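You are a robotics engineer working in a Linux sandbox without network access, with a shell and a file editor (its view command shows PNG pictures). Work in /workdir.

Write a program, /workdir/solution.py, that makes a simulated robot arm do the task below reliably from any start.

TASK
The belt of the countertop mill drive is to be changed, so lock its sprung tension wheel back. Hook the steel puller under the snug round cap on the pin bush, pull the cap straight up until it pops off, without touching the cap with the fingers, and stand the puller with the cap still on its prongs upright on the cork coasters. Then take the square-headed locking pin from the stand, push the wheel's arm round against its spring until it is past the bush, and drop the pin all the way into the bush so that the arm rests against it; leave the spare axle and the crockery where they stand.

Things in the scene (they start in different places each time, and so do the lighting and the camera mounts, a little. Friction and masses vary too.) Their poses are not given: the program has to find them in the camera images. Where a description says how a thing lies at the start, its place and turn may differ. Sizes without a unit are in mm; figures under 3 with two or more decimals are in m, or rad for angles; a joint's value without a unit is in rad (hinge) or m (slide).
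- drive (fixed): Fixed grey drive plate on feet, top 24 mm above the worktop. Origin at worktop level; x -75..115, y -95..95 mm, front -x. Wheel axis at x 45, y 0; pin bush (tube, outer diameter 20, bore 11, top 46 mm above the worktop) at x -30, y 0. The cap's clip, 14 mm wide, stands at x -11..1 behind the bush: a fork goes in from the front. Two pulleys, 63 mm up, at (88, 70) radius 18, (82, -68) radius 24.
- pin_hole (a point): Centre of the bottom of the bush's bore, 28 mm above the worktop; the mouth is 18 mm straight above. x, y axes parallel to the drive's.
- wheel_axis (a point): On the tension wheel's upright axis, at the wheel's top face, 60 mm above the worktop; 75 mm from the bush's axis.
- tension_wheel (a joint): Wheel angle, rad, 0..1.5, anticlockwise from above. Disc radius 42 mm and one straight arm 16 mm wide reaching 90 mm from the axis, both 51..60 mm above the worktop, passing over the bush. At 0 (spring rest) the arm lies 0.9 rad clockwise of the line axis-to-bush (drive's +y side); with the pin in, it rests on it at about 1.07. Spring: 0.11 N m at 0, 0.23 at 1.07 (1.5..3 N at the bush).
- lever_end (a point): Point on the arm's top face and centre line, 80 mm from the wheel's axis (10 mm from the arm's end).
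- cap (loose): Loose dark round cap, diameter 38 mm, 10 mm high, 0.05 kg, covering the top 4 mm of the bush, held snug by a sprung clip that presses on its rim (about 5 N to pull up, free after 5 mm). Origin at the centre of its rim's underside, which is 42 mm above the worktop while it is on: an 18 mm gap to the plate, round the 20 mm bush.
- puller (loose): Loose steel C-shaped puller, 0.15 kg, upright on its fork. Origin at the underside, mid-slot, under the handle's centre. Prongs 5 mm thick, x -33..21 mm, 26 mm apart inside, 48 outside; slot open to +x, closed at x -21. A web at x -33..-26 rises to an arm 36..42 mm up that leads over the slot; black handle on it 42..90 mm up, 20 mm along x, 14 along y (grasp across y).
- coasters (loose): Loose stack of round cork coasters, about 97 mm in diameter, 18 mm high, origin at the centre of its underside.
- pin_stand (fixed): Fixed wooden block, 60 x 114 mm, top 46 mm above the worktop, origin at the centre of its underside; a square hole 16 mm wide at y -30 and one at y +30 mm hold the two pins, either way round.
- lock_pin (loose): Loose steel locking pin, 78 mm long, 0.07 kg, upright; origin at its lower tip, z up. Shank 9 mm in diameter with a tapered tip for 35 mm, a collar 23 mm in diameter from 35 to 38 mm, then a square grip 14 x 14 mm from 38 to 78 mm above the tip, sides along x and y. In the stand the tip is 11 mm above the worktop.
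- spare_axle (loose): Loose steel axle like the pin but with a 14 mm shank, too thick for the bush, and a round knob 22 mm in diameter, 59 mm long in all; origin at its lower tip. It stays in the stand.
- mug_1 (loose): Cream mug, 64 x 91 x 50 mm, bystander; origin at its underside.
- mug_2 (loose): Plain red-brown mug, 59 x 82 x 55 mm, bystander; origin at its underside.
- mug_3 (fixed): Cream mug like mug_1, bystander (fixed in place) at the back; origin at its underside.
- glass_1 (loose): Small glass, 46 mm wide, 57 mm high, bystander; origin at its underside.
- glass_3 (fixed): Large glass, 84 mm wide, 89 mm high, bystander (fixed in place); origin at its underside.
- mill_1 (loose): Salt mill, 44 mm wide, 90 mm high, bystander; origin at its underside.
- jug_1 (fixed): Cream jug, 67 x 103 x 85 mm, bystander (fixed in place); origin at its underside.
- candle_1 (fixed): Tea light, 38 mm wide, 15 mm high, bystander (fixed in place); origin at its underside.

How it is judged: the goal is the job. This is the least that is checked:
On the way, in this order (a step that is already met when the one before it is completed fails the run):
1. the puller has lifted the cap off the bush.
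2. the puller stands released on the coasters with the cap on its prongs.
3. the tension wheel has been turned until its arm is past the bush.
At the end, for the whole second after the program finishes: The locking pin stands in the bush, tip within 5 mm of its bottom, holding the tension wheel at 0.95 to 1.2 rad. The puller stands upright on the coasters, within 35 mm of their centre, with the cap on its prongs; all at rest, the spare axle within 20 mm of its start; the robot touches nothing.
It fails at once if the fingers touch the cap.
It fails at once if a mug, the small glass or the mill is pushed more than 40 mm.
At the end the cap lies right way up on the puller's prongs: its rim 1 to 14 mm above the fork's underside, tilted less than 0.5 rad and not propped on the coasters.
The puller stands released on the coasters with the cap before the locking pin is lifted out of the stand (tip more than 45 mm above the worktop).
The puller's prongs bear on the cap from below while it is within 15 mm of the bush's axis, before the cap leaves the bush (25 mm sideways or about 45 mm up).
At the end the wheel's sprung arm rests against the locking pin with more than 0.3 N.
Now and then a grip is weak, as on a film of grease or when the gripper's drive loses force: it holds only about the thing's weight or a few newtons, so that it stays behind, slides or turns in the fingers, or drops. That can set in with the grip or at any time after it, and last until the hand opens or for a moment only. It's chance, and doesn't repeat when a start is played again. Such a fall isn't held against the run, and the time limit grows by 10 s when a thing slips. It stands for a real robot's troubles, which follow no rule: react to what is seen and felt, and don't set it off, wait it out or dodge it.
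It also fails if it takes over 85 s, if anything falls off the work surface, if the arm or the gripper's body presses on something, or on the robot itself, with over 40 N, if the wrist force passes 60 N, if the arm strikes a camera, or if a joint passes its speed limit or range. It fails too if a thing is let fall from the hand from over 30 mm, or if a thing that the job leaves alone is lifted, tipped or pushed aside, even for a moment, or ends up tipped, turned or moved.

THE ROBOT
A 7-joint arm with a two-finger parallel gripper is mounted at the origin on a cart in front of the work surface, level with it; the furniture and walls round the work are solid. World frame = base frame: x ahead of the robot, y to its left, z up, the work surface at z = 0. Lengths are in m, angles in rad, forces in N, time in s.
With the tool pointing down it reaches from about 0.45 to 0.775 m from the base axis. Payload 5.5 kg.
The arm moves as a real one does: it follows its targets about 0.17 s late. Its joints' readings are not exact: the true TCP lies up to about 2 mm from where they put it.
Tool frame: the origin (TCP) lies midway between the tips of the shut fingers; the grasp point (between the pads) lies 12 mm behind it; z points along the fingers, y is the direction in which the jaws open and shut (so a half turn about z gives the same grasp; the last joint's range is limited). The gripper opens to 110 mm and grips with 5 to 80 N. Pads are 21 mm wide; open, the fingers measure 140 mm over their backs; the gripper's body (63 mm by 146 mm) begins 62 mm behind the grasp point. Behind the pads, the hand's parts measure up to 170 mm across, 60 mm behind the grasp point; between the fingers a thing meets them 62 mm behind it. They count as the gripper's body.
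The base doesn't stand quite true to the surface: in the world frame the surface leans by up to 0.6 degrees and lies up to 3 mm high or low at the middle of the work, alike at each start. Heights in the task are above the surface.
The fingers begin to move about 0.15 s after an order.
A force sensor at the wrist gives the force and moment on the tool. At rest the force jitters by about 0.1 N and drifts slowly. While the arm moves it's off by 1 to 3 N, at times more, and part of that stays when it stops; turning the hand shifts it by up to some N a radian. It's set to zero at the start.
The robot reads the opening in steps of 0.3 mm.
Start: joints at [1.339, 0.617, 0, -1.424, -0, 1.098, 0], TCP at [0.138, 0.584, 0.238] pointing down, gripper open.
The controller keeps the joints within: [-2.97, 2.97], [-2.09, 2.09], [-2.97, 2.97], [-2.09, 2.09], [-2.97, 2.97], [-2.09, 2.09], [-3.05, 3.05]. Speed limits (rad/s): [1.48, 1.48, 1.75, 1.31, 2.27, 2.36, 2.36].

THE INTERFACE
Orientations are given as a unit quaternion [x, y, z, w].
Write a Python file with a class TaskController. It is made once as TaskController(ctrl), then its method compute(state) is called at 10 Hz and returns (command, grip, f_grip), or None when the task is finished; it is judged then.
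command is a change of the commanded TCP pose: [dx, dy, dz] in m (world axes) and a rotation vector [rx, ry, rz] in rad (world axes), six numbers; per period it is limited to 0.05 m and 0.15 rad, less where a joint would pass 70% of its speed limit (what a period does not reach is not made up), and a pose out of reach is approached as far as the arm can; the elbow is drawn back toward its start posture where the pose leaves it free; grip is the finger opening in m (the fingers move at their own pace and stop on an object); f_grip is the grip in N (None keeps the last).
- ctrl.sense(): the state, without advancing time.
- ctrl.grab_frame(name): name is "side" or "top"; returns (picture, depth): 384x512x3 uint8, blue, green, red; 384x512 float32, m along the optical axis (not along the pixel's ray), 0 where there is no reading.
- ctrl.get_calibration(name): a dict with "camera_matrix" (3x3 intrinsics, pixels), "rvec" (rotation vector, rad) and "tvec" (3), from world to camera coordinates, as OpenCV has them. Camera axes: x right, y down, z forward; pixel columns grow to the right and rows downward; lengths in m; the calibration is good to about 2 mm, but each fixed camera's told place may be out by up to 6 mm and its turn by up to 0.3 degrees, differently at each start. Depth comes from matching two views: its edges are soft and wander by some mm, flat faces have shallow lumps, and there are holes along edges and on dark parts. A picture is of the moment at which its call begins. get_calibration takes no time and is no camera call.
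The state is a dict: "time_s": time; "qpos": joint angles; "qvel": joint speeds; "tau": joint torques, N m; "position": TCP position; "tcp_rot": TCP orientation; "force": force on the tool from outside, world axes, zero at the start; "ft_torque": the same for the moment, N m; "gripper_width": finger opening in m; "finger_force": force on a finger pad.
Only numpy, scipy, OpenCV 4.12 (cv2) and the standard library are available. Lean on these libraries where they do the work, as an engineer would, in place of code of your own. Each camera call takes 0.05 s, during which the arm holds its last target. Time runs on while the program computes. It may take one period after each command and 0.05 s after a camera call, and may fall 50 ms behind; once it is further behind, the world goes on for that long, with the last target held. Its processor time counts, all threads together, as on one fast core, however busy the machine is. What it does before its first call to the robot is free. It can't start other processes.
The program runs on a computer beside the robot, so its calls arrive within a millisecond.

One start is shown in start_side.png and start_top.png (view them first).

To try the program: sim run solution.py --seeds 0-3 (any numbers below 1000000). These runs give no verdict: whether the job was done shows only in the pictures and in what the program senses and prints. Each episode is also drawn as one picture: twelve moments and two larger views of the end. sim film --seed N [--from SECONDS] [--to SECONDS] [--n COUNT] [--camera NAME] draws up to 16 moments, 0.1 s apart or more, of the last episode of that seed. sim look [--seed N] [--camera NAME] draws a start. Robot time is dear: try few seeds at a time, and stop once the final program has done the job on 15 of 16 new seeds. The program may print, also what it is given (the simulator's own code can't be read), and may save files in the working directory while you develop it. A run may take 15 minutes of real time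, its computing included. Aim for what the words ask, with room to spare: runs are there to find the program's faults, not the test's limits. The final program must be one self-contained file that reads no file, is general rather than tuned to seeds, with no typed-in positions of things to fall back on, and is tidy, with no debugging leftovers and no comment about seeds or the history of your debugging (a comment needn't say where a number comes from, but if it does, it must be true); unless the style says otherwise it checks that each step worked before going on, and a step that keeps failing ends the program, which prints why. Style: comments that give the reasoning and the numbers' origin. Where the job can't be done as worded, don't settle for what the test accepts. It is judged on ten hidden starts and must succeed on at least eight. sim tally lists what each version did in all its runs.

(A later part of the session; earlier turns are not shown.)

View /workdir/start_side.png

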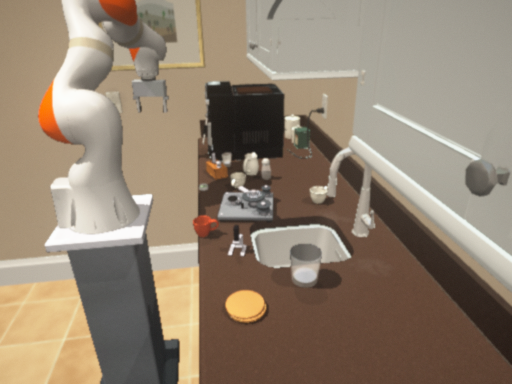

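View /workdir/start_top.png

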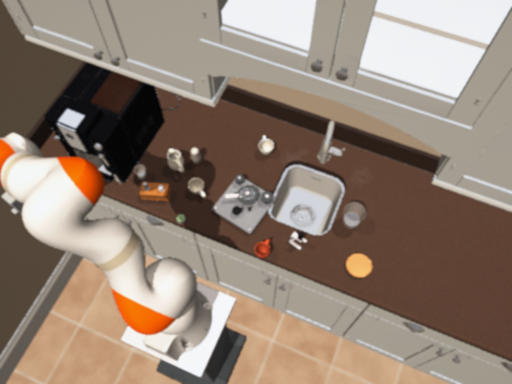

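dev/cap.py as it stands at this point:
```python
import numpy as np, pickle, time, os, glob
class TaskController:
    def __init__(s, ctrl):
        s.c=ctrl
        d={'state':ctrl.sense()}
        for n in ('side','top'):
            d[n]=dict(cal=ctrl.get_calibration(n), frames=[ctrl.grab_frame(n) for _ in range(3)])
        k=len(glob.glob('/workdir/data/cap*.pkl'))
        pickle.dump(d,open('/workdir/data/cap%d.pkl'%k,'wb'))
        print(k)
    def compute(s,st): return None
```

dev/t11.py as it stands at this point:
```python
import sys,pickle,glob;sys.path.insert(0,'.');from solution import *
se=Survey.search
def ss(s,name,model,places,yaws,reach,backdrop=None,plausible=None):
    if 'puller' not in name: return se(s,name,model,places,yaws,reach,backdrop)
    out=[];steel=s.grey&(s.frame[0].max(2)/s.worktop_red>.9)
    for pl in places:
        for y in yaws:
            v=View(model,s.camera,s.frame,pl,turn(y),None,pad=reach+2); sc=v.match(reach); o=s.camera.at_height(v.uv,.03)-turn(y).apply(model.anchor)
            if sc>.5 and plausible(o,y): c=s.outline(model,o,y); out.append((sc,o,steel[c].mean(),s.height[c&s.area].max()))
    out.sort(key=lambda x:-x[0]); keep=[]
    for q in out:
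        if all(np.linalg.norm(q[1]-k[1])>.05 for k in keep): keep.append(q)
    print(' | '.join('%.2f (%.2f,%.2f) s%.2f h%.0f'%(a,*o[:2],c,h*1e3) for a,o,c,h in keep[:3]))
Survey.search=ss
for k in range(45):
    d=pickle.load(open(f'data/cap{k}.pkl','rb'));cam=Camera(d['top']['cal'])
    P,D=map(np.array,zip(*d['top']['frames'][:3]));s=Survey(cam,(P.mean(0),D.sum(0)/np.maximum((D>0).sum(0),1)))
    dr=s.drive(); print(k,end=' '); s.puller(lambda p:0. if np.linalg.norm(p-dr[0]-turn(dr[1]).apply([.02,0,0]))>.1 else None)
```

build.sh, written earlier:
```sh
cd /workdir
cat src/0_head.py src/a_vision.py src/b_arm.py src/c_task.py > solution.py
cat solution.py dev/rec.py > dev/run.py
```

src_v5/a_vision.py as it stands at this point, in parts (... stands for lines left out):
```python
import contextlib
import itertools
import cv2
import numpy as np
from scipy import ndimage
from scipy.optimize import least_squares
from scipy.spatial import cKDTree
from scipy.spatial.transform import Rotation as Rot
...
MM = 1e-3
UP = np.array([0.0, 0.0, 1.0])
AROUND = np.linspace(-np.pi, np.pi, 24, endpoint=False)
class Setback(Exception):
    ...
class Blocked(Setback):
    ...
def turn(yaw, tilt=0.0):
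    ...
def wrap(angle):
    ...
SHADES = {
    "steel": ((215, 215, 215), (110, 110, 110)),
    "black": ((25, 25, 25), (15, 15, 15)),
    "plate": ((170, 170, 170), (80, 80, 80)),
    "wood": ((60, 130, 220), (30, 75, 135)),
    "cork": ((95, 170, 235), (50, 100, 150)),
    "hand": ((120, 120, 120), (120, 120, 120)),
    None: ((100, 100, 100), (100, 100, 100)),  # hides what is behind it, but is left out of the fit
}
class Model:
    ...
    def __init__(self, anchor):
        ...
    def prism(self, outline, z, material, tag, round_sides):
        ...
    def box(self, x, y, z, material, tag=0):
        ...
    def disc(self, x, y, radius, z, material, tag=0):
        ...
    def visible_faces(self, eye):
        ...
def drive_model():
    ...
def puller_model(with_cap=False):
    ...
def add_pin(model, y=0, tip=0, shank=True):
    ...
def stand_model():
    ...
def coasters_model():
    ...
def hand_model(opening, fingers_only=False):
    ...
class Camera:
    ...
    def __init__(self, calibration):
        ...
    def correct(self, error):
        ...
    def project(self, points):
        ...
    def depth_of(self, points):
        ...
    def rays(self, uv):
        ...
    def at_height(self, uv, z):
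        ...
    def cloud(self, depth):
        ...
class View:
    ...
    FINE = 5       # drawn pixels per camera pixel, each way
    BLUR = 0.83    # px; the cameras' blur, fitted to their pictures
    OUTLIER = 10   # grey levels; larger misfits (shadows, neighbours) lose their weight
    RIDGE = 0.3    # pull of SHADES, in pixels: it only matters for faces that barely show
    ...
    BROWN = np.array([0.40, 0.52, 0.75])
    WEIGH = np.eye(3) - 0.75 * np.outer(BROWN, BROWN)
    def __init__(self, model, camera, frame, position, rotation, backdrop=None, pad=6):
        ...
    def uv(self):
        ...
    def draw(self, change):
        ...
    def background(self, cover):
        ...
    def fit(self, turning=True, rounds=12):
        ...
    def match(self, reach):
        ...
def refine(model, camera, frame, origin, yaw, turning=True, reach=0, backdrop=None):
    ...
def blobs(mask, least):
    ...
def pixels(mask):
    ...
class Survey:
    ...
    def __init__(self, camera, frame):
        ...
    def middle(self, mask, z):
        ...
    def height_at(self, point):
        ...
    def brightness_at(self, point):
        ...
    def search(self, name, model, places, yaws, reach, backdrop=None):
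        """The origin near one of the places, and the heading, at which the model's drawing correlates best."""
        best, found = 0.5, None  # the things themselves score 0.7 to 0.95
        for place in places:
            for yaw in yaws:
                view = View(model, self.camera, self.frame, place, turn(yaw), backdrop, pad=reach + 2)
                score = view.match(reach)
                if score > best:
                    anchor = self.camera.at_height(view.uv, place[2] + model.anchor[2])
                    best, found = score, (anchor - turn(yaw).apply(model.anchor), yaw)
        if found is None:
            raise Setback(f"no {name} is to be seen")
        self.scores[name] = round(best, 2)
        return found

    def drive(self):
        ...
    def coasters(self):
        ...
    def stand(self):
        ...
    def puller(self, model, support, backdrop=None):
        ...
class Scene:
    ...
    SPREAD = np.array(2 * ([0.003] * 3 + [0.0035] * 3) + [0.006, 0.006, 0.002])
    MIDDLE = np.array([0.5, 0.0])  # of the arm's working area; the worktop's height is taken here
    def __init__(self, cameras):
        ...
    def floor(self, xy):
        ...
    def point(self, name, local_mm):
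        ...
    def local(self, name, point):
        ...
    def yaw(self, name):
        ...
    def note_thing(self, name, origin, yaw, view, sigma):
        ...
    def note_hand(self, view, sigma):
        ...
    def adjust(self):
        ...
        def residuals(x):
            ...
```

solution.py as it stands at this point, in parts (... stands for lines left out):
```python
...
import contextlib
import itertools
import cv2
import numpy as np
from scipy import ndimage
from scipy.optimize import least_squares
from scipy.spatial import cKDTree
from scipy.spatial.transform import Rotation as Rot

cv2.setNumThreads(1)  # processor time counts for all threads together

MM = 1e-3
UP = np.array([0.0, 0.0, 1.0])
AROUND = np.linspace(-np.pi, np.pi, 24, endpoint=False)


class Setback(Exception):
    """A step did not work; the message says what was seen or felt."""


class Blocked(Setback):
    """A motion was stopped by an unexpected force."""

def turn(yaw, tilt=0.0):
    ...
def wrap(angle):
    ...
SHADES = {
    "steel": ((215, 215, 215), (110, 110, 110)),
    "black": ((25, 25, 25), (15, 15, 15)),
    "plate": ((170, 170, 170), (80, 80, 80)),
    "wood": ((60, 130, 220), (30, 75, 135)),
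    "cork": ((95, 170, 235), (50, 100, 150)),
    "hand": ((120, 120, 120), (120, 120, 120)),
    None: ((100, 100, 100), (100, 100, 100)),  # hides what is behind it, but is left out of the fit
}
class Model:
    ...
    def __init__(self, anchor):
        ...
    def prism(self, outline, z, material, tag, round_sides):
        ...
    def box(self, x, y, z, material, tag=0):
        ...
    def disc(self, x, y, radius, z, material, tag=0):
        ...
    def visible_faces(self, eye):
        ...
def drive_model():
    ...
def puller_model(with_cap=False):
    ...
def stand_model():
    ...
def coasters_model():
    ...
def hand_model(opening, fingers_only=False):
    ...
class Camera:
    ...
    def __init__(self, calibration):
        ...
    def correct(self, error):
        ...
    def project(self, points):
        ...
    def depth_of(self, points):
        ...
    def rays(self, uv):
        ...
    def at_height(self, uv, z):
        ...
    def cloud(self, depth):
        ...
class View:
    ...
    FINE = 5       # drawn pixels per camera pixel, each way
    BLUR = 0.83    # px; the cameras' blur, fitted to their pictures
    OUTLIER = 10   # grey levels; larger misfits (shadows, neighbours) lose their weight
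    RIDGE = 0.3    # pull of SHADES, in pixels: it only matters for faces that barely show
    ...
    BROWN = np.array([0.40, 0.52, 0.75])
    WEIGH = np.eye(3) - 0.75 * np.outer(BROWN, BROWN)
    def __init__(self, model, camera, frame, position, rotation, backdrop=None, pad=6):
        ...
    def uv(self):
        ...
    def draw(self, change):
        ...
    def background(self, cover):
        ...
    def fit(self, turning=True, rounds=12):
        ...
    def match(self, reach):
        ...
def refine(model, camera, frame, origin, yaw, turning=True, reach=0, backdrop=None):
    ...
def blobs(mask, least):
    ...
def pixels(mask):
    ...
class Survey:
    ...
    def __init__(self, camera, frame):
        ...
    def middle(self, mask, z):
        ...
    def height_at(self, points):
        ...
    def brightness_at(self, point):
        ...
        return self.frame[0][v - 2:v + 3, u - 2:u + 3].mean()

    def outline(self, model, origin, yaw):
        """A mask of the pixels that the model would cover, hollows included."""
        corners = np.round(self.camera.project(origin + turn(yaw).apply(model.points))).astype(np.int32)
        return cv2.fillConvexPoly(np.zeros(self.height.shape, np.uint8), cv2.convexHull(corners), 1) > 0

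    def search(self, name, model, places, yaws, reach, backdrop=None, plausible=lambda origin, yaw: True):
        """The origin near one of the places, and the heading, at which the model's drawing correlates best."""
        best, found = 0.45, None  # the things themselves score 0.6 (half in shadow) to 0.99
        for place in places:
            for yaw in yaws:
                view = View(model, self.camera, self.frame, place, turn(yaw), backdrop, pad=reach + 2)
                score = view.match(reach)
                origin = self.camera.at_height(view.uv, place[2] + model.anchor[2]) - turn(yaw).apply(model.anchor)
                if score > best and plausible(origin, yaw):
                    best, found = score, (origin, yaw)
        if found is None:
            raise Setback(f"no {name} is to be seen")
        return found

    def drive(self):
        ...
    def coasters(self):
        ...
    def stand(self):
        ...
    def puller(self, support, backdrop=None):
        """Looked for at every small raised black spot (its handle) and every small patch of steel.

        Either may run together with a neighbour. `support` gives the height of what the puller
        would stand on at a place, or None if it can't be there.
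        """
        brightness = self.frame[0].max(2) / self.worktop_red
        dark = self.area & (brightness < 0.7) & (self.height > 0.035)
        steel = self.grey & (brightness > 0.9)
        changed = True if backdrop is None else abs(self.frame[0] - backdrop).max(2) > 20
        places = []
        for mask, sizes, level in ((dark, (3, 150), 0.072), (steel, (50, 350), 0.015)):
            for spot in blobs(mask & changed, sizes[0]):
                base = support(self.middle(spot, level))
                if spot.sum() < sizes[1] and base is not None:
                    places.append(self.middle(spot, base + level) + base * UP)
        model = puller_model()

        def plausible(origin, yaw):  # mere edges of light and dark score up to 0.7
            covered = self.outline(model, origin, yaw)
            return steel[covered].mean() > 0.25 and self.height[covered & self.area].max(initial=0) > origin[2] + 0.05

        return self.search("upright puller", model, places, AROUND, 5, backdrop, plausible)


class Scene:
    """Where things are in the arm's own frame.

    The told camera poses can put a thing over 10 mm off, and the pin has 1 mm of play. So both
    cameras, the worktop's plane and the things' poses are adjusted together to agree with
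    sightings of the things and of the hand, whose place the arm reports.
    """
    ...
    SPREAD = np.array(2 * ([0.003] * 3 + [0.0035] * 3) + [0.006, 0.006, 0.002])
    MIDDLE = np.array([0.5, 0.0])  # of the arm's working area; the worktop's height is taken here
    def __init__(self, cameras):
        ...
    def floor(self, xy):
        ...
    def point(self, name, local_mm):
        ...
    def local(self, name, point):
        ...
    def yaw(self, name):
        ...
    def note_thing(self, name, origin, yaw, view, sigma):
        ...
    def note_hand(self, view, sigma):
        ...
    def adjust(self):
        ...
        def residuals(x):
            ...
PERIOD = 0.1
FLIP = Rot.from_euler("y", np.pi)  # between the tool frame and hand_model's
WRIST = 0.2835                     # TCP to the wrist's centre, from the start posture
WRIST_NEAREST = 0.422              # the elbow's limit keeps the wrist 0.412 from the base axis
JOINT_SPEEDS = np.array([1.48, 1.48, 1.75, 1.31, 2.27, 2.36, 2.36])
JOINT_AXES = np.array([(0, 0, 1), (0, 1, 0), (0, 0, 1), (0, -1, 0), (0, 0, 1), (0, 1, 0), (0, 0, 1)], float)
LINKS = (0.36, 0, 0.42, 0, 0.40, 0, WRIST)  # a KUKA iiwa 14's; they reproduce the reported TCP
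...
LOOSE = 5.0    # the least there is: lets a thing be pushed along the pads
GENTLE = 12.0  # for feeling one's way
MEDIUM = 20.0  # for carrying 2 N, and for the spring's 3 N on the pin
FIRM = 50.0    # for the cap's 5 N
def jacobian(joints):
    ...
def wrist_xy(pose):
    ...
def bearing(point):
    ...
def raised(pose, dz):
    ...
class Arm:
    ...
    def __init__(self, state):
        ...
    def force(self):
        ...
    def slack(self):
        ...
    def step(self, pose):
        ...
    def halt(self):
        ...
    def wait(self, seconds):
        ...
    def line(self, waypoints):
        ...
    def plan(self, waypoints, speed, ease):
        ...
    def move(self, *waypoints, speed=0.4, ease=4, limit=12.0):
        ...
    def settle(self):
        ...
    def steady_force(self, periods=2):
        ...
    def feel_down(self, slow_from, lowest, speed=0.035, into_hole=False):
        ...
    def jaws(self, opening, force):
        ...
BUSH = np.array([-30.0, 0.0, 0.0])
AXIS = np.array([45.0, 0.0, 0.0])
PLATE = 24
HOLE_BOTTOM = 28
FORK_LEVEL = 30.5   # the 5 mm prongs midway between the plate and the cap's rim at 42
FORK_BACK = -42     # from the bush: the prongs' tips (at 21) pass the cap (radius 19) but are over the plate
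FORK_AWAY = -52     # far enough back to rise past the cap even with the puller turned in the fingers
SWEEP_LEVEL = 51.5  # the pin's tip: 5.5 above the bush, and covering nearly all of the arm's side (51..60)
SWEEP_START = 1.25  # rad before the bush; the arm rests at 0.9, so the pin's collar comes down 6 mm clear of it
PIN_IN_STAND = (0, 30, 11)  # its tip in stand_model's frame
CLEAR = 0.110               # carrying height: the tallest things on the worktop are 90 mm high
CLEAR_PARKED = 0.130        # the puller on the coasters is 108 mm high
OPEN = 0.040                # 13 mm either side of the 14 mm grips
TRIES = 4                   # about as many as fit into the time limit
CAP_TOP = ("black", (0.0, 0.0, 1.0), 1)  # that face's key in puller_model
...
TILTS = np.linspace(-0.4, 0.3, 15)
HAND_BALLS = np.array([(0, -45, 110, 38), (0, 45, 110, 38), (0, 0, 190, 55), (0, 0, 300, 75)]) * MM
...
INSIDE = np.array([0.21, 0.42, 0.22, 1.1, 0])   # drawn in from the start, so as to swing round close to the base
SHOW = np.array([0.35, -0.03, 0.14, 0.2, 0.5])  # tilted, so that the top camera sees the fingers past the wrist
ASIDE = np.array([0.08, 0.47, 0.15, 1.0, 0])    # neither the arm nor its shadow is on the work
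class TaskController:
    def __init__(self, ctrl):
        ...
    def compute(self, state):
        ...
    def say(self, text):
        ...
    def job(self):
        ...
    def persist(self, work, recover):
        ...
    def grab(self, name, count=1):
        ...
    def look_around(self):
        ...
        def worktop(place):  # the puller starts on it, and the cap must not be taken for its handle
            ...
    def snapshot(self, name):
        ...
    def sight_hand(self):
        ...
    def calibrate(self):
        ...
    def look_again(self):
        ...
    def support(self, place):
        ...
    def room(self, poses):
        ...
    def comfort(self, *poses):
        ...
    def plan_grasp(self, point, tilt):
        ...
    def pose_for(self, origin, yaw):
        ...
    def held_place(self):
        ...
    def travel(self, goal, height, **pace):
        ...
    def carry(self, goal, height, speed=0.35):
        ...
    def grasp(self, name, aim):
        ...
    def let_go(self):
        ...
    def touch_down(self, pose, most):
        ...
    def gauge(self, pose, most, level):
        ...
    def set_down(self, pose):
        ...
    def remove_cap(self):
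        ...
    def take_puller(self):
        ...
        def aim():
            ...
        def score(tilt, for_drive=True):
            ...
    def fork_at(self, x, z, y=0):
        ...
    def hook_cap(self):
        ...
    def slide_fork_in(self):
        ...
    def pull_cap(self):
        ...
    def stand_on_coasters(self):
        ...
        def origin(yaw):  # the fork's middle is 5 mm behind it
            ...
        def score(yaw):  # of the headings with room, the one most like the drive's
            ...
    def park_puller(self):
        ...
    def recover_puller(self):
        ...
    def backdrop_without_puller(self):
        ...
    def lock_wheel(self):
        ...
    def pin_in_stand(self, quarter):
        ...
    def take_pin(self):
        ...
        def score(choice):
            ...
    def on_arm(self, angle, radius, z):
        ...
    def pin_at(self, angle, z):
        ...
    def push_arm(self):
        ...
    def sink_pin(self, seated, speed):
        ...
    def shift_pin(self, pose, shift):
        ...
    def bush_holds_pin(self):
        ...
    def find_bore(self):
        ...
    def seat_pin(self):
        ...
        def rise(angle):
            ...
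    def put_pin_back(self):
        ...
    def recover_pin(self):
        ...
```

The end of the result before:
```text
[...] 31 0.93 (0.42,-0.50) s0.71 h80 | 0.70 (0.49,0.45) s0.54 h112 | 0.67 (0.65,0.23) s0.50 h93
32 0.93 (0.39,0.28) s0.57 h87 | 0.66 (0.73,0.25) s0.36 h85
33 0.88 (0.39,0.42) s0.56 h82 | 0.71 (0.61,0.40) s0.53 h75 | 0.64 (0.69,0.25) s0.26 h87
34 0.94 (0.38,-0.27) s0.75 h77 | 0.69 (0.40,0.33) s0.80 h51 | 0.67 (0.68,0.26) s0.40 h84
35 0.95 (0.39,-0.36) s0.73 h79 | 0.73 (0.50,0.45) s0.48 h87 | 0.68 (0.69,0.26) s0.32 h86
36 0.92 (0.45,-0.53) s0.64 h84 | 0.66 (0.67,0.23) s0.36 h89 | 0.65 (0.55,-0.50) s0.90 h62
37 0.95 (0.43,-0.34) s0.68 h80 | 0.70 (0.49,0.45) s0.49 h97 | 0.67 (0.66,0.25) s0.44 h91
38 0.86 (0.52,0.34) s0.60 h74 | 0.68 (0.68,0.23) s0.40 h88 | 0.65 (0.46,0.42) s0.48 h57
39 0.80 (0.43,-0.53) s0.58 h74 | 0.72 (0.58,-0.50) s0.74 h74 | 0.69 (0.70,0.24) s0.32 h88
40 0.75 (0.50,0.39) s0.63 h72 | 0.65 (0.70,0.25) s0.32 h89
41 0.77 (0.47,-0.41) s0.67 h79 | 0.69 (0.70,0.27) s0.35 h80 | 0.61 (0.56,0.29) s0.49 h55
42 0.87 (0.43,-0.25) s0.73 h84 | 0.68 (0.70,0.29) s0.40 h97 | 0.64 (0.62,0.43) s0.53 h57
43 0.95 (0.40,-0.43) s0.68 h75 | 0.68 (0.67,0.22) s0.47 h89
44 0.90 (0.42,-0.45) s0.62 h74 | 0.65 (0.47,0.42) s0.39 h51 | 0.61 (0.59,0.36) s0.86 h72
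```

```bash
cd /workdir
python3 - <<'EOF'
p='src/a_vision.py'; s=open(p).read()
old=s[s.index("        model = puller_model()\n\n        def plausible"):s.index("class Scene:")]
s=s.replace(old,'''        return self.search("upright puller", puller_model(), places, AROUND, 5, backdrop)


''')
s=s.replace(", plausible=lambda origin, yaw: True","").replace('''                origin = self.camera.at_height(view.uv, place[2] + model.anchor[2]) - turn(yaw).apply(model.anchor)
                if score > best and plausible(origin, yaw):
                    best, found = score, (origin, yaw)
''','''                if score > best:
                    anchor = self.camera.at_height(view.uv, place[2] + model.anchor[2])
                    best, found = score, (anchor - turn(yaw).apply(model.anchor), yaw)
''').replace("np.pi, 24, endpoint=False)\n\n\nclass","np.pi, 36, endpoint=False)\n\n\nclass")
open(p,'w').write(s)
EOF
grep -n AROUND src/a_vision.py | head -1; sh dev/build.sh; python3 -m pyflakes solution.py; python3 dev/t7.py | cut -c1-150
```

View /workdir/pics/g.png

```text
15:AROUND = np.linspace(-np.pi, np.pi, 36, endpoint=False)
0 1.78 {'drive': '0.80', 'stand': '0.93', 'puller': '0.86/0.86/0.74', 'coasters': '0.98/0.54'} [0.  0.  0.1 0.1 0.1 0.1 0.6 0.2]
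1 1.73 {'drive': '0.70', 'stand': '0.92', 'puller': '0.91/0.90/0.72', 'coasters': '0.98/0.57'} [0.  0.  0.1 0.1 0.1 0.2 0.2 0.3]
2 1.82 {'drive': '0.82', 'stand': '0.92', 'puller': '0.94/0.92/0.71', 'coasters': '0.99/0.51'} [0.  0.  0.1 0.1 0.1 0.  0.4 0.3]
3 2.6 {'drive': '0.78', 'stand': '0.89', 'puller': '0.81/0.78/0.69', 'coasters': '0.98/0.52'} [0.1 0.1 0.1 0.3 0.2 0.6 0.3 0.4]
4 3.35 {'drive': '0.81', 'stand': '0.93', 'puller': '0.96/0.95/0.68', 'coasters': '0.97/0.52'} [0.  0.  0.1 0.1 0.  0.1 0.2 0.5]
5 1.99 {'drive': '0.80', 'stand': '0.94', 'puller': '0.81/0.76/0.72', 'coasters': '0.97/0.59'} [0.  0.1 0.2 0.1 0.3 0.7 0.6 0.2]
6 2.08 {'drive': '0.79', 'stand': '0.94', 'puller': '0.91/0.91/0.71', 'coasters': '0.98/0.61'} [0.  0.  0.1 0.2 0.1 0.3 0.2 0.2]
7 1.47 {'drive': '0.72', 'stand': '0.94', 'puller': '0.93/0.92/0.68', 'coasters': '0.97/0.47'} [0.  0.  0.  0.1 0.1 0.  0.3 0.3]
8 2.13 {'drive': '0.82', 'stand': '0.89', 'puller': '0.94/0.93/0.92', 'coasters': '0.98/0.36'} [0.  0.1 0.1 0.1 0.1 0.2 0.6 0.3]
9 1.94 {'drive': '0.75', 'stand': '0.95', 'puller': '0.95/0.93/0.71', 'coasters': '0.96/0.56'} [0.  0.  0.  0.2 0.  0.  0.  0.9]
10 2.66 {'drive': '0.84', 'stand': '0.90', 'puller': '0.91/0.88/0.67', 'coasters': '0.98/0.54'} [0.  0.1 0.1 0.1 0.2 0.7 0.2 0.2]
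11 1.97 {'drive': '0.67', 'stand': '0.92', 'puller': '0.92/0.91/0.70', 'coasters': '0.96/0.50'} [0.  0.1 0.1 0.1 0.1 0.2 0.1 1. ]
12 2.56 {'drive': '0.83', 'stand': '0.91', 'puller': '0.92/0.91/0.71', 'coasters': '0.97/0.50'} [0.1 0.1 0.1 0.1 0.1 0.1 0.4 1.3]
13 1.88 {'drive': '0.83', 'stand': '0.95', 'puller': '0.92/0.92/0.72', 'coasters': '0.96'} [0.  0.  0.  0.1 0.1 0.1 0.  1. ]
14 1.7 {'drive': '0.72', 'stand': '0.92', 'puller': '0.87/0.87/0.68', 'coasters': '0.97/0.51'} [0.  0.  0.1 0.2 0.1 0.1 0.4 0.6]
15 1.5 {'drive': '0.62', 'stand': '0.94', 'puller': '0.87/0.87/0.71', 'coasters': '0.89/0.52'} [0.  0.1 0.1 0.1 0.  0.1 0.3 0.7]
16 2.07 {'drive': '0.82', 'stand': '0.92', 'puller': '0.90/0.89/0.67', 'coasters': '0.97/0.53'} [0.  0.  0.1 0.1 0.2 0.1 1.  0.1]
17 1.84 {'drive': '0.75', 'stand': '0.91', 'puller': '0.85/0.84/0.69', 'coasters': '0.96/0.56'} [0.  0.  0.1 0.1 0.1 0.  0.3 0.5]
18 1.74 {'drive': '0.76', 'stand': '0.93', 'puller': '0.77/0.77/0.70', 'coasters': '0.94/0.55'} [0.  0.  0.1 0.1 0.  0.1 0.2 0.5]
19 1.73 {'drive': '0.82', 'stand': '0.93', 'puller': '0.90/0.89/0.89', 'coasters': '0.99/0.51'} [0.  0.  0.1 0.1 0.1 0.  0.5 0.2]
20 2.31 {'drive': '0.83', 'stand': '0.91', 'puller': '0.96/0.93/0.71', 'coasters': '0.98/0.59'} [0.  0.  0.  0.1 0.1 0.2 0.  0.2]
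21 1.92 {'drive': '0.77', 'stand': '0.87', 'puller': '0.88/0.87/0.71', 'coasters': '0.98/0.46'} [0.  0.  0.1 0.  0.  0.1 0.1 0.2]
22 2.14 {'drive': '0.80', 'stand': '0.90', 'puller': '0.83/0.82/0.78', 'coasters': '0.98/0.54'} [0.  0.1 0.2 0.1 0.1 0.1 0.6 1.3]
23 1.87 {'drive': '0.77', 'stand': '0.93', 'puller': '0.92/0.91/0.69', 'coasters': '0.98/0.48'} [0.  0.  0.  0.2 0.1 0.  0.4 0.3]
24 1.61 {'drive': '0.84', 'stand': '0.93', 'puller': '0.95/0.93/0.69', 'coasters': '0.98/0.58'} [0.  0.  0.1 0.1 0.1 0.2 0.2 0.4]
25 1.67 {'drive': '0.79', 'stand': '0.89', 'puller': '0.91/0.90/0.71', 'coasters': '0.98'} [0.  0.  0.1 0.  0.  0.  0.3 0. ]
26 1.49 {'drive': '0.78', 'stand': '0.93', 'puller': '0.81/0.80/0.72', 'coasters': '0.97/0.48'} [0.  0.  0.  0.1 0.  0.1 0.1 0.4]
27 2.02 {'drive': '0.81', 'stand': '0.93', 'puller': '0.93/0.92/0.69', 'coasters': '0.97'} [0.  0.1 0.1 0.2 0.3 0.5 0.2 0.5]
28 1.75 {'drive': '0.80', 'stand': '0.95', 'puller': '0.92/0.91/0.69', 'coasters': '0.97/0.48'} [0.  0.  0.1 0.1 0.1 0.1 0.4 0.4]
29 1.83 {'drive': '0.78', 'stand': '0.94', 'puller': '0.90/0.89/0.70', 'coasters': '0.98/0.55'} [0.  0.  0.1 0.1 0.1 0.  0.6 0.4]
30 2.14 {'drive': '0.81', 'stand': '0.89', 'puller': '0.82/0.79/0.70', 'coasters': '0.95/0.52'} [0.  0.  0.1 0.1 0.1 0.2 0.2 0.3]
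31 1.51 {'drive': '0.60', 'stand': '0.73', 'puller': '0.93/0.91/0.72', 'coasters': '0.81/0.33'} [0.  0.1 0.  0.2 0.  0.1 0.1 0.8]
32 1.54 {'drive': '0.73', 'stand': '0.94', 'puller': '0.93/0.93/0.66', 'coasters': '0.98/0.51'} [0.  0.1 0.1 0.1 0.1 0.1 0.7 0.1]
33 1.85 {'drive': '0.82', 'stand': '0.92', 'puller': '0.90/0.87/0.71', 'coasters': '0.96/0.50'} [0.  0.  0.1 0.4 0.1 0.  0.7 0.6]
34 1.56 {'drive': '0.84', 'stand': '0.95', 'puller': '0.95/0.94/0.69', 'coasters': '0.98/0.60'} [0.  0.  0.1 0.1 0.1 0.2 0.2 0.3]
35 1.83 {'drive': '0.86', 'stand': '0.93', 'puller': '0.95/0.95/0.73', 'coasters': '0.98/0.60'} [0.  0.1 0.1 0.3 0.2 1.  0.1 0.9]
36 1.68 {'drive': '0.77', 'stand': '0.95', 'puller': '0.92/0.91/0.67', 'coasters': '0.98/0.61'} [0.  0.1 0.1 0.1 0.3 0.9 0.3 0.1]
37 1.78 {'drive': '0.82', 'stand': '0.92', 'puller': '0.94/0.92/0.70', 'coasters': '0.89'} [0.  0.1 0.1 0.1 0.2 0.3 0.2 0.3]
38 1.95 {'drive': '0.86', 'stand': '0.90', 'puller': '0.85/0.84/0.71', 'coasters': '0.97/0.50'} [0.  0.  0.1 0.1 0.1 0.1 0.7 0.3]
39 1.92 {'drive': '0.81', 'stand': '0.93', 'puller': '0.82/0.81/0.77', 'coasters': '0.96/0.46'} [0.  0.  0.1 0.1 0.  0.1 0.2 0.7]
40 1.92 {'drive': '0.83', 'stand': '0.96', 'puller': '0.75/0.65/0.65', 'coasters': '0.97/0.54'} [0.  0.  0.1 0.1 0.1 0.1 1.8 0.3]
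41 1.62 {'drive': '0.80', 'stand': '0.88', 'puller': '0.77/0.76/0.69', 'coasters': '0.98'} [0.1 0.1 0.1 0.2 0.3 0.6 0.5 0.3]
42 1.64 {'drive': '0.75', 'stand': '0.95', 'puller': '0.90/0.88/0.68', 'coasters': '0.90/0.54'} [0.  0.  0.1 0.1 0.1 0.2 0.3 0.1]
43 1.82 {'drive': '0.85', 'stand': '0.93', 'puller': '0.95/0.95/0.72', 'coasters': '0.98/0.61'} [0.  0.  0.1 0.  0.1 0.4 0.1 0. ]
44 1.78 {'drive': '0.82', 'stand': '0.95', 'puller': '0.91/0.88/0.69', 'coasters': '0.98/0.54'} [0.  0.1 0.1 0.1 0.  0.1 0.2 0.5]
```

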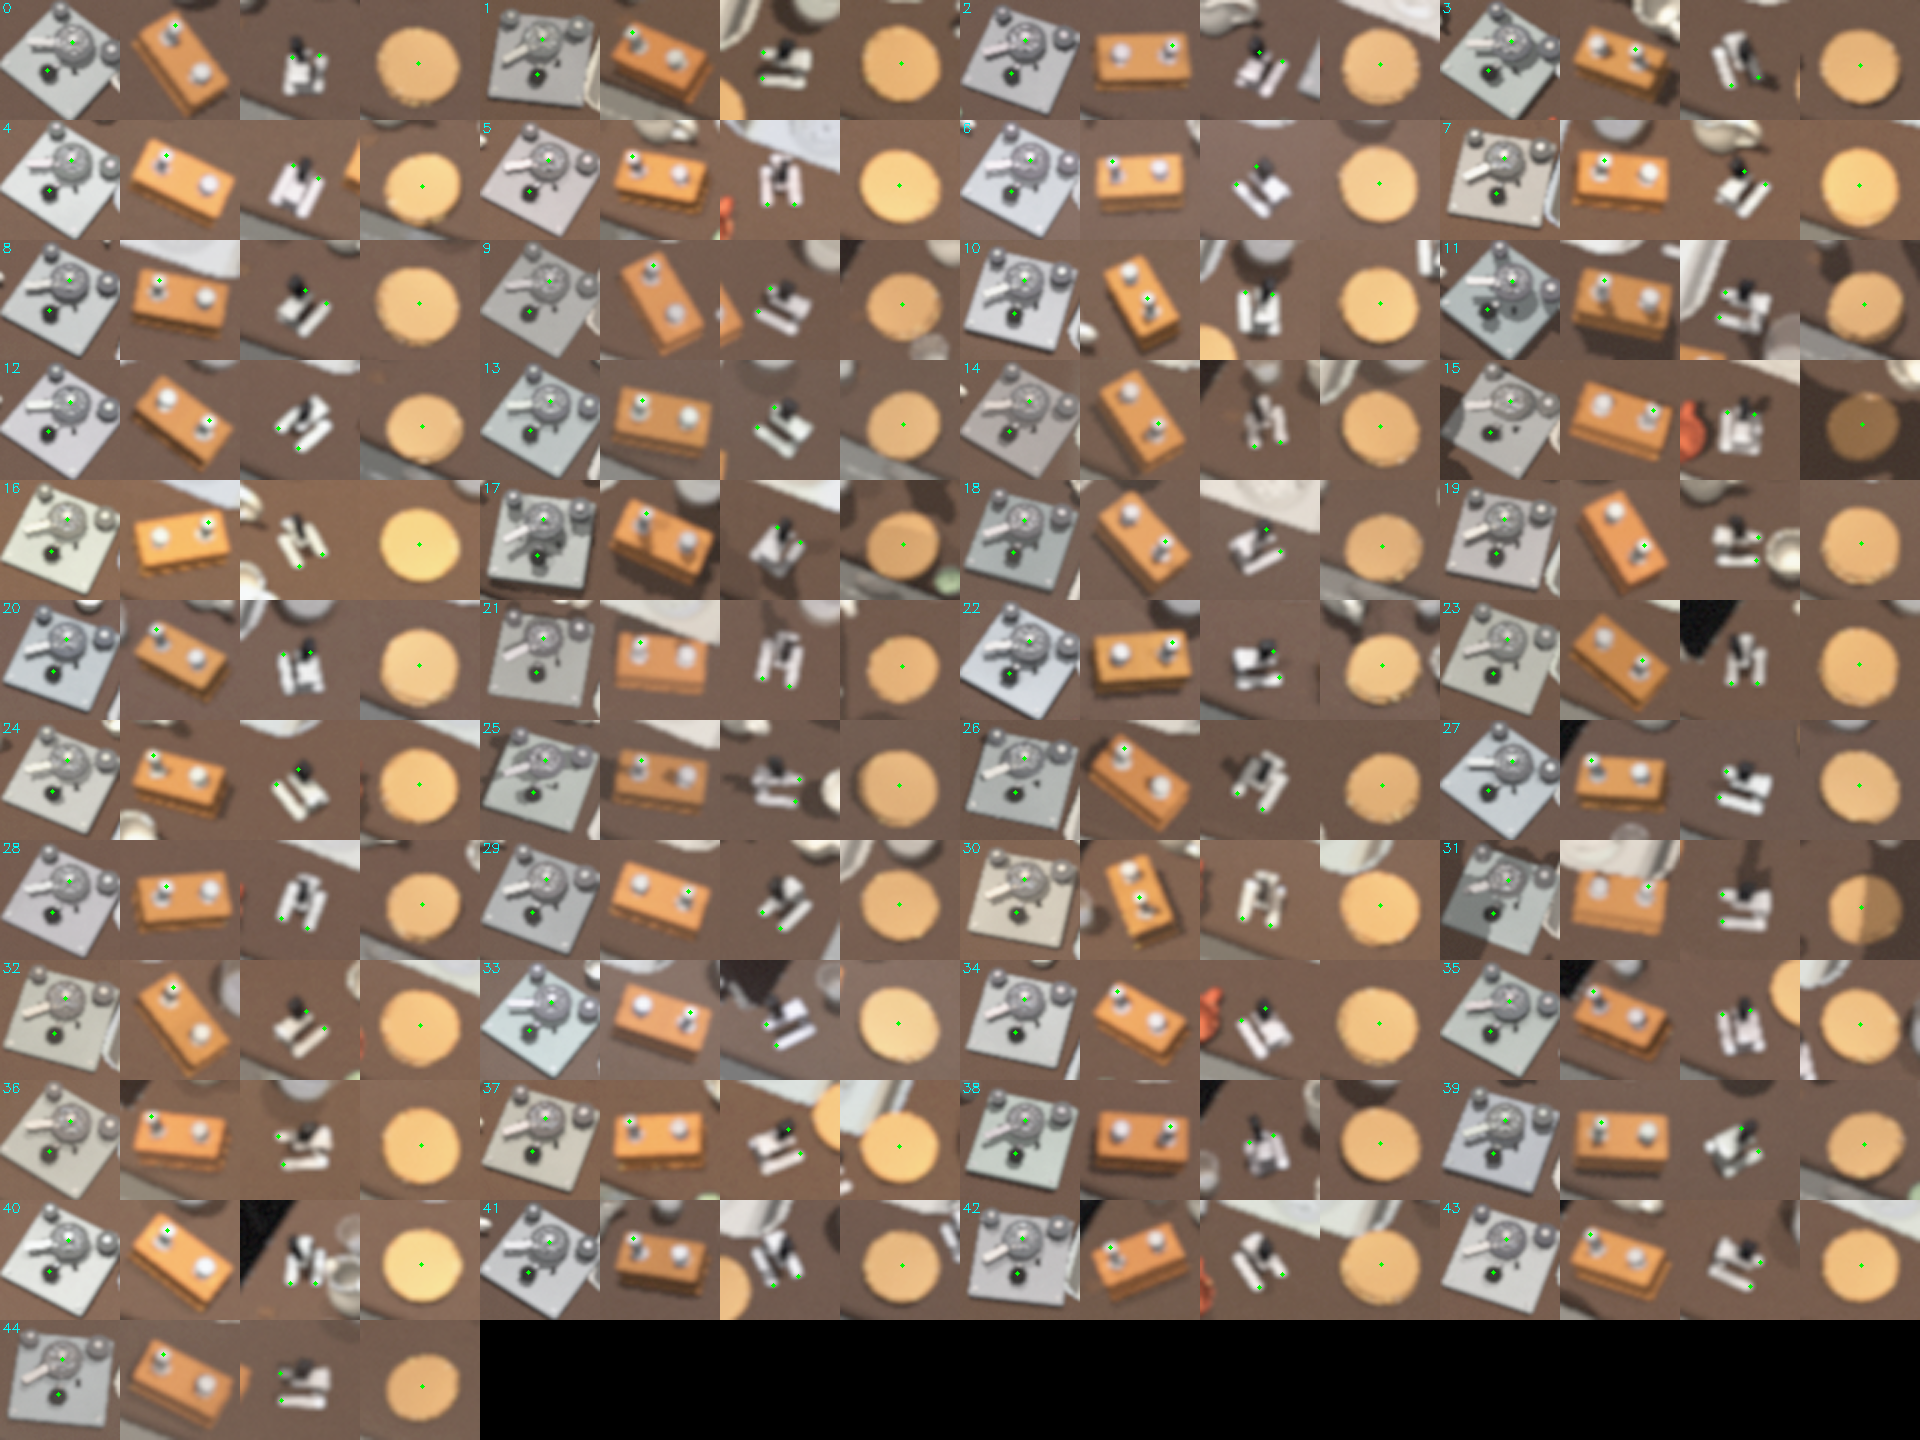

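```bash
cd /workdir
(python3 dev/mc.py 300 | tail -n +6 | cut -c1-220) &
sed 's/-0.12)/0.19)/' dev/injB.py | cat dev/run.py - > dev/runB.py; echo "TaskController.done = ('puller',)" >> dev/runB.py
cat dev/run.py > dev/runE.py; cat >> dev/runE.py <<'EOF'
_B2 = TaskController
class TaskController(_B2):
    n = 0
    def push_arm(s):
        yield from super().push_arm()
        s.n += 1
        if s.n == 1: raise Setback('INJECTED')
EOF
sim run dev/runB.py --seeds 203 | cut -c1-240 | grep -v printed; sim run dev/runE.py --seeds 316 | cut -c1-240 | grep -v printed; wait
```

```text
171 15 room -0.002@14 reach 0.483@0 max 0.692 [] {'drive': [0.62, -0.0, 0.22], 'stand': [0.41, -0.45, 2.93], 'puller': [0.43, 0.23, -0.43], 'coasters': [0.43, -0.27, -0.99]}
191 15 room -0.006@14 reach 0.480@0 max 0.677 [] {'drive': [0.63, 0.0, 0.22], 'stand': [0.43, -0.32, -1.88], 'puller': [0.39, 0.29, 0.5], 'coasters': [0.42, -0.51, -2.73]}
246 15 room -0.000@8 reach 0.466@2 max 0.599 [] {'drive': [0.53, -0.05, 0.27], 'stand': [0.4, 0.35, -1.25], 'puller': [0.38, -0.31, -2.05], 'coasters': [0.42, -0.43, 1.73]}
288 15 room -0.003@14 reach 0.482@5 max 0.719 [] {'drive': [0.63, -0.0, 0.22], 'stand': [0.45, -0.41, 1.68], 'puller': [0.46, -0.55, 1.11], 'coasters': [0.38, 0.29, -0.6]}
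299 15 room -0.002@8 reach 0.447@2 max 0.630 [] {'drive': [0.49, -0.03, -0.07], 'stand': [0.39, 0.35, -1.16], 'puller': [0.39, -0.31, -0.14], 'coasters': [0.43, -0.43, -1.35]}
two-stage 0 bad 5 of 300
seed 203: ran (54.35 s, 1.5 s of it while the program computed)
  peaks (forces smoothed over 0.04 s; joint_speed as a share of its limit): {'wrist_N': 19.28, 'joint_speed': 0.67}
      8.5 s  grasped puller tilt 0.05 follow 0.0 at [ 0.405 -0.252  0.053  0.304  0.05 ]
     13.1 s  down 1.1
     17.1 s  the cap took 5.0 N to pull
     22.2 s  down 1.6
     24.6 s  the puller stands on the coasters with the cap
     31.3 s  grasped pin tilt 0.19 follow 1.0 at [ 0.476 -0.519  0.056  0.052  0.19 ]
     31.3 s  INJECT turn
     37.0 s  down 1.6
     40.5 s  the wheel's arm is past the bush and presses with 3.3 N
     41.7 s  sunk [-0.   0.3 16.9]
     41.7 s  the pin has missed the bore and stopped 17 mm short
     44.1 s  sunk [ 4.3  0.2 11.6]
     44.1 s  the pin has missed the bore and stopped 12 mm short
     49.0 s  sunk [-8.4  0.5 -0.6]
     52.9 s  the pin is at the bottom of the bush and holds the wheel
     52.9 s  done
    id 26649 heights [54, 44, 29, 59] peakF 21 {'drive': [0.5, -0.032, -0.159], 'stand': [0.477, -0.489, -3.09], 'puller': [0.41, -0.25, 0.304], 'coasters': [0.459, 0.244, 0.0]}
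seed 203 drawn, picture: /workdir/pics/film_99_203.png
1 run
seed 316: ran (77.92 s, 1.77 s of it while the program computed)
  peaks (forces smoothed over 0.04 s; joint_speed as a share of its limit): {'wrist_N': 24.31, 'joint_speed': 0.61}
      9.8 s  grasped puller tilt -0.00 follow 0.0 at [ 0.424 -0.502  0.053  1.873 -0.   ]
     15.3 s  down 2.5
     19.2 s  the cap took 9.2 N to pull
     24.2 s  down 1.3
     26.8 s  the puller stands on the coasters with the cap
     32.8 s  grasped pin tilt -0.00 follow 1.0 at [ 0.473 -0.375  0.056  0.215 -0.   ]
     38.1 s  down 2.3
     41.6 s  the wheel's arm is past the bush and presses with 3.2 N
     41.6 s  trying again: INJECTED
     50.3 s  sunk [-0.  -0.  -2.7]
     60.2 s  grasped pin tilt -0.00 follow 1.0 at [ 0.473 -0.375  0.056 -1.356 -0.   ]
     65.1 s  down 2.2
     68.6 s  the wheel's arm is past the bush and presses with 3.6 N
     72.3 s  sunk [ 0.4  2.5 -0.7]
     76.5 s  the pin is at the bottom of the bush and holds the wheel
     76.5 s  done
    id 27103 heights [67, 53, 44, 25, 22, 46] peakF 25 {'drive': [0.51, -0.054, -0.022], 'stand': [0.467, -0.346, -2.926], 'puller': [0.423, -0.498, 1.873], 'coasters': [0.509, 0.181, 0.0]}
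seed 316 drawn, picture: /workdir/pics/film_100_316.png
1 run
```

```bash
cd /workdir; awk 'length>120{print FILENAME": "FNR}' solution.py; md5sum solution.py; sim run solution.py --seeds 400-403 | cut -c1-200 | grep -v printed
```

```text
0a057d35d79d831a6065247e092ab0d4  solution.py
seed 400: ran (49.46 s, 1.61 s of it while the program computed)
  peaks (forces smoothed over 0.04 s; joint_speed as a share of its limit): {'wrist_N': 24.51, 'joint_speed': 0.58}
     18.2 s  the cap took 5.1 N to pull
     27.7 s  the puller stands on the coasters with the cap
     40.6 s  the wheel's arm is past the bush and presses with 2.1 N
     48.0 s  the pin is at the bottom of the bush and holds the wheel
     48.0 s  done
seed 401: ran (53.86 s, 1.81 s of it while the program computed)
  peaks (forces smoothed over 0.04 s; joint_speed as a share of its limit): {'wrist_N': 21.4, 'joint_speed': 0.62}
     19.5 s  the cap took 5.4 N to pull
     29.1 s  the puller stands on the coasters with the cap
     44.8 s  the wheel's arm is past the bush and presses with 3.4 N
     52.4 s  the pin is at the bottom of the bush and holds the wheel
     52.4 s  done
seed 402: ran (49.81 s, 1.66 s of it while the program computed)
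  peaks (forces smoothed over 0.04 s; joint_speed as a share of its limit): {'wrist_N': 24.68, 'joint_speed': 0.63}
     18.2 s  the cap took 5.4 N to pull
     25.4 s  the puller stands on the coasters with the cap
     41.2 s  the wheel's arm is past the bush and presses with 2.6 N
     48.4 s  the pin is at the bottom of the bush and holds the wheel
     48.4 s  done
seed 403: ran (50.18 s, 1.43 s of it while the program computed)
  peaks (forces smoothed over 0.04 s; joint_speed as a share of its limit): {'wrist_N': 22.16, 'joint_speed': 0.58}
     17.6 s  the cap took 4.4 N to pull
     28.2 s  the puller stands on the coasters with the cap
     41.5 s  the wheel's arm is past the bush and presses with 3.3 N
     48.7 s  the pin is at the bottom of the bush and holds the wheel
     48.7 s  done
seed 400 drawn, picture: /workdir/pics/film_104_400.png
seed 401 drawn, picture: /workdir/pics/film_104_401.png
seed 402 drawn, picture: /workdir/pics/film_104_402.png
seed 403 drawn, picture: /workdir/pics/film_104_403.png
4 run
```

```bash
cd /workdir; sim run solution.py --seeds 404-407 | cut -c1-200 | grep -v -e printed -e drawn
```

```text
seed 404: ran (11.85 s, 2.7 s of it while the program computed)
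  peaks (forces smoothed over 0.04 s; joint_speed as a share of its limit): {'wrist_N': 3.4, 'joint_speed': 0.56}
      5.2 s  no one grasp suits both the puller's place and the drive; changing it on the coasters
      5.2 s  trying again: there is no room for the arm on its way
      7.9 s  trying again: there is no room for the arm on its way
      9.0 s  trying again: there is no room for the arm on its way
     10.1 s  giving up: there is no room for the arm on its way
seed 405: ran (51.03 s, 1.08 s of it while the program computed)
  peaks (forces smoothed over 0.04 s; joint_speed as a share of its limit): {'wrist_N': 24.43, 'joint_speed': 0.66}
     18.4 s  the cap took 5.6 N to pull
     25.9 s  the puller stands on the coasters with the cap
     41.9 s  the wheel's arm is past the bush and presses with 3.0 N
     49.6 s  the pin is at the bottom of the bush and holds the wheel
     49.6 s  done
seed 406: ran (48.4 s, 1.75 s of it while the program computed)
  peaks (forces smoothed over 0.04 s; joint_speed as a share of its limit): {'wrist_N': 22.4, 'joint_speed': 0.57}
     17.9 s  the cap took 5.1 N to pull
     26.5 s  the puller stands on the coasters with the cap
     39.5 s  the wheel's arm is past the bush and presses with 3.4 N
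     47.0 s  the pin is at the bottom of the bush and holds the wheel
     47.0 s  done
seed 407: ran (49.18 s, 1.83 s of it while the program computed)
  peaks (forces smoothed over 0.04 s; joint_speed as a share of its limit): {'wrist_N': 22.76, 'joint_speed': 0.61}
     18.1 s  the cap took 5.1 N to pull
     25.4 s  the puller stands on the coasters with the cap
     40.1 s  the wheel's arm is past the bush and presses with 2.4 N
     47.7 s  the pin is at the bottom of the bush and holds the wheel
     47.7 s  done
4 run
```

```bash
cd /workdir; sim run dev/cap.py --seeds 404 | grep -v drawn; python3 dev/t7.py 45; sim look --seed 404 --camera top; cat > dev/t12.py <<'EOF'
exec(open('dev/t7.py').read().split('sc=[]')[0])
np.set_printoptions(precision=3)
d=pickle.load(open('data/cap45.pkl','rb'));c=TaskController(C(d));c.look_around();print(c.scene.poses)
o,y=c.scene.point('puller',(0,0,0)),c.scene.yaw('puller')
for t in TILTS:
    c.plan_grasp((-4,0,65),t);p=c.pose_for(o,y);R=turn(*p[3:])
    q=[c.tall.query(p[:3]+R.apply(b[:3])) for b in HAND_BALLS]
    print('%.2f'%t,np.array([a[0] for a in q])-HAND_BALLS[:,3],c.tall.data[q[3][1]],c.tall.data[q[0][1]],'%.3f'%c.room(raised(p,.11)))
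EOF
python3 dev/t12.py
```

```text
seed 404: ran (1.6 s)
  peaks (forces smoothed over 0.04 s; joint_speed as a share of its limit): {'wrist_N': 0.04, 'joint_speed': 0.0}
  printed:
    45
1 run
45 1.65 {'drive': '0.84', 'stand': '0.93', 'puller': '0.74/0.69/0.68', 'coasters': '0.93/0.55'} [0.  0.  0.2 0.3 0.1 0.1 4.5 0.8]
picture: /workdir/pics/look_5.png
{'drive': array([0.48 , 0.048, 0.032]), 'stand': array([0.387, 0.263, 3.031]), 'puller': array([0.447, 0.445, 0.485]), 'coasters': array([ 0.447, -0.37 ,  0.   ])}
-0.40 [ 0.02  -0.007  0.002  0.026] [0.415 0.457 0.308] [0.439 0.442 0.169] -0.001
-0.35 [ 0.018 -0.01  -0.006  0.015] [0.415 0.457 0.308] [0.439 0.442 0.169] -0.005
-0.30 [ 0.015 -0.012 -0.013  0.005] [0.415 0.457 0.308] [0.439 0.442 0.169] -0.009
-0.25 [ 0.013 -0.013 -0.021 -0.004] [0.415 0.457 0.308] [0.439 0.442 0.169] -0.013
-0.20 [ 0.011 -0.014 -0.028 -0.012] [0.415 0.457 0.308] [0.439 0.442 0.169] -0.016
-0.15 [ 0.009 -0.013 -0.033 -0.017] [0.415 0.457 0.308] [0.439 0.442 0.169] -0.019
-0.10 [ 0.007 -0.011 -0.038 -0.02 ] [0.415 0.457 0.308] [0.477 0.438 0.172] -0.019
-0.05 [ 0.003 -0.01  -0.042 -0.027] [0.448 0.455 0.315] [0.477 0.438 0.172] -0.019
-0.00 [-0.    -0.011 -0.048 -0.035] [0.458 0.46  0.323] [0.477 0.438 0.172] -0.017
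0.05 [-0.004 -0.011 -0.049 -0.04 ] [0.458 0.46  0.323] [0.477 0.438 0.172] -0.019
0.10 [-0.007 -0.01  -0.05  -0.042] [0.476 0.467 0.325] [0.477 0.438 0.172] -0.021
0.15 [-0.009 -0.008 -0.05  -0.046] [0.476 0.467 0.325] [0.477 0.438 0.172] -0.022
0.20 [-0.011 -0.006 -0.045 -0.046] [0.5   0.471 0.323] [0.477 0.438 0.172] -0.026
0.25 [-0.011 -0.004 -0.041 -0.049] [0.5   0.471 0.323] [0.477 0.438 0.172] -0.028
0.30 [-0.011 -0.003 -0.04  -0.044] [0.5   0.471 0.323] [0.477 0.438 0.172] -0.028
```

View /workdir/pics/look_5.png

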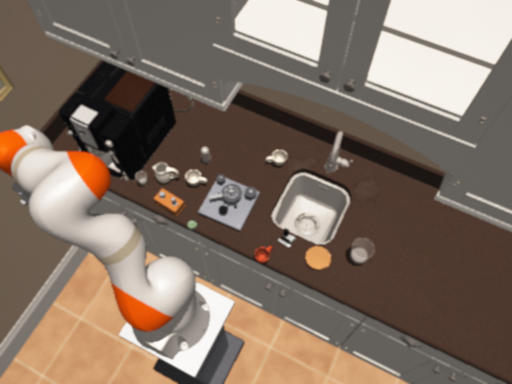

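```bash
cd /workdir; cat > dev/t11.py <<'EOF'
import sys,pickle,glob;sys.path.insert(0,'.');from solution import *
from multiprocessing import Pool
se=Survey.search
def ss(s,name,model,places,yaws,reach,backdrop=None):
    if 'puller' not in name: return se(s,name,model,places,yaws,reach,backdrop)
    out=[];br=s.frame[0].mean(2); brown=s.area&~s.grey&~s.orange&(abs(s.height)<.01)
    for pl in places:
        for y in yaws:
            v=View(model,s.camera,s.frame,pl,turn(y),None,pad=reach+2); sc=v.match(reach); o=s.camera.at_height(v.uv,.03)-turn(y).apply(model.anchor)
            if sc>.55: out.append((sc,o,y))
    out.sort(key=lambda x:-x[0]); keep=[]
    for q in out:
        if all(np.linalg.norm(q[1]-k[1])>.05 for k in keep): keep.append(q)
    r=[]
    for sc,o,y in keep:
        c=s.outline(model,o,y); ring=ndimage.binary_dilation(c,iterations=6)&brown
        w=np.median(br[ring]) if ring.any() else 1; hi=np.percentile(br[c],80)
        r.append((sc,hi/w,np.percentile(s.height[c&(s.frame[1]>0)],25)*1e3,s.height_at(o+[0,0,.075])*1e3,np.percentile(br[c],5)/w,o[0],o[1]))
    return r
Survey.search=ss
def f(k):
    d=pickle.load(open(f'data/cap{k}.pkl','rb'));cam=Camera(d['top']['cal'])
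    P,D=map(np.array,zip(*d['top']['frames'][:3]));s=Survey(cam,(P.mean(0),D.sum(0)/np.maximum((D>0).sum(0),1)))
    dr=s.drive(); return s.puller(lambda p:0. if np.linalg.norm(p-dr[0]-turn(dr[1]).apply([.02,0,0]))>.1 else None)
R=Pool(4).map(f,range(46)); pickle.dump(R,open('data/feat.pkl','wb'))
np.set_printoptions(precision=2,suppress=True,linewidth=200)
print(np.array(R[45]))
T=np.array([r[0] for r in R[:45]]); print('true',np.percentile(T,[0,5,50,95,100],axis=0))
F=np.array([q for r in R[:45] for q in r[1:]]); print(len(F)); print(F[(F[:,1]>1.8)&(F[:,3]>20)]); print(F[(F[:,1]<=1.8)&(F[:,3]>20)][:,1].max())
EOF
python3 dev/t11.py
```

```text
[[  0.74   1.84  24.17  60.91   0.14   0.44   0.45]
 [  0.69   2.03   3.27   6.19   0.99   0.67   0.28]
 [  0.68   3.55   6.66  -1.06   1.     0.54   0.24]
 [  0.67   2.79   7.36  58.51   0.44   0.45  -0.22]
 [  0.67   3.34   5.16   3.1    0.99   0.79  -0.03]
 [  0.63   1.96 -33.33   2.2    0.77   0.33   0.15]
 [  0.58 108.   122.89 224.95   7.78   0.46   0.63]]
true [[ 0.75  2.31 -2.44 53.32  0.38  0.37 -0.53]
 [ 0.78  2.38 -1.43 58.9   0.42  0.38 -0.5 ]
 [ 0.91  2.7   2.48 72.34  0.55  0.43 -0.33]
 [ 0.95  3.14  6.66 80.42  0.79  0.51  0.39]
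 [ 0.96  3.18 10.59 82.92  0.91  0.55  0.42]]
248
[[   0.71    1.86   21.5    50.6     0.15    0.49    0.45]
 [   0.57  109.56  127.94  232.45    7.      0.46    0.65]
 [   0.64    2.59   43.78   67.51    1.37    0.6     0.31]
 [   0.56    3.22   14.36   33.23    0.99    0.56    0.17]
 [   0.56  120.    100.81  186.82    6.55    0.45    0.56]
 [   0.56   90.62  139.9   227.55    6.34    0.46    0.63]
 [   0.65    2.72   36.21   63.05    1.06    0.5     0.33]
 [   0.59    2.04   20.98   32.9     1.38    0.56   -0.5 ]
 [   0.66    3.26   12.94   20.04    0.99    0.54    0.15]
 [   0.66    2.75   40.56   68.12    1.15    0.54    0.31]
 [   0.62    3.18   40.32   58.53    1.6     0.59    0.34]
 [   0.59  120.33  146.84  233.81   22.56    0.47    0.64]
 [   0.65    2.64   37.68 1776.53    1.32    0.54    0.32]
 [   0.59    2.5    34.61   66.28    1.43    0.52    0.31]
 [   0.68    3.44   21.49   34.12    1.94    0.62   -0.44]
 [   0.57    2.72   34.74   55.89    1.29    0.59    0.34]
 [   0.71    3.3    11.3    21.4     0.95    0.46    0.34]
 [   0.67  148.27  125.1   228.56   23.99    0.47    0.65]
 [   0.63    3.33   16.4    36.19    0.75    0.82    0.09]
 [   0.56    2.71   40.32   63.46    1.45    0.61    0.37]
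 [   0.71    2.12   27.16   64.2     0.34    0.46    0.45]
 [   0.7     2.05   15.58   21.13    1.22    0.56   -0.53]
 [   0.65    3.06   11.87   28.69    0.98    0.49    0.21]
 [   0.71    2.43   27.76   74.12    0.13    0.49    0.45]
 [   0.64    1.82   13.77   38.86    1.15    0.57   -0.47]
 [   0.65    2.44   13.94   22.11    1.47    0.55   -0.5 ]
 [   0.72    3.8    20.87   36.29    2.01    0.58   -0.5 ]
 [   0.63    3.23   11.66   23.31    0.99    0.5     0.2 ]
 [   0.55    2.6    36.92   65.92    1.46    0.57    0.35]
 [   0.61    3.02   34.5    67.39    1.4     0.59    0.36]]
1.778456014362657
```

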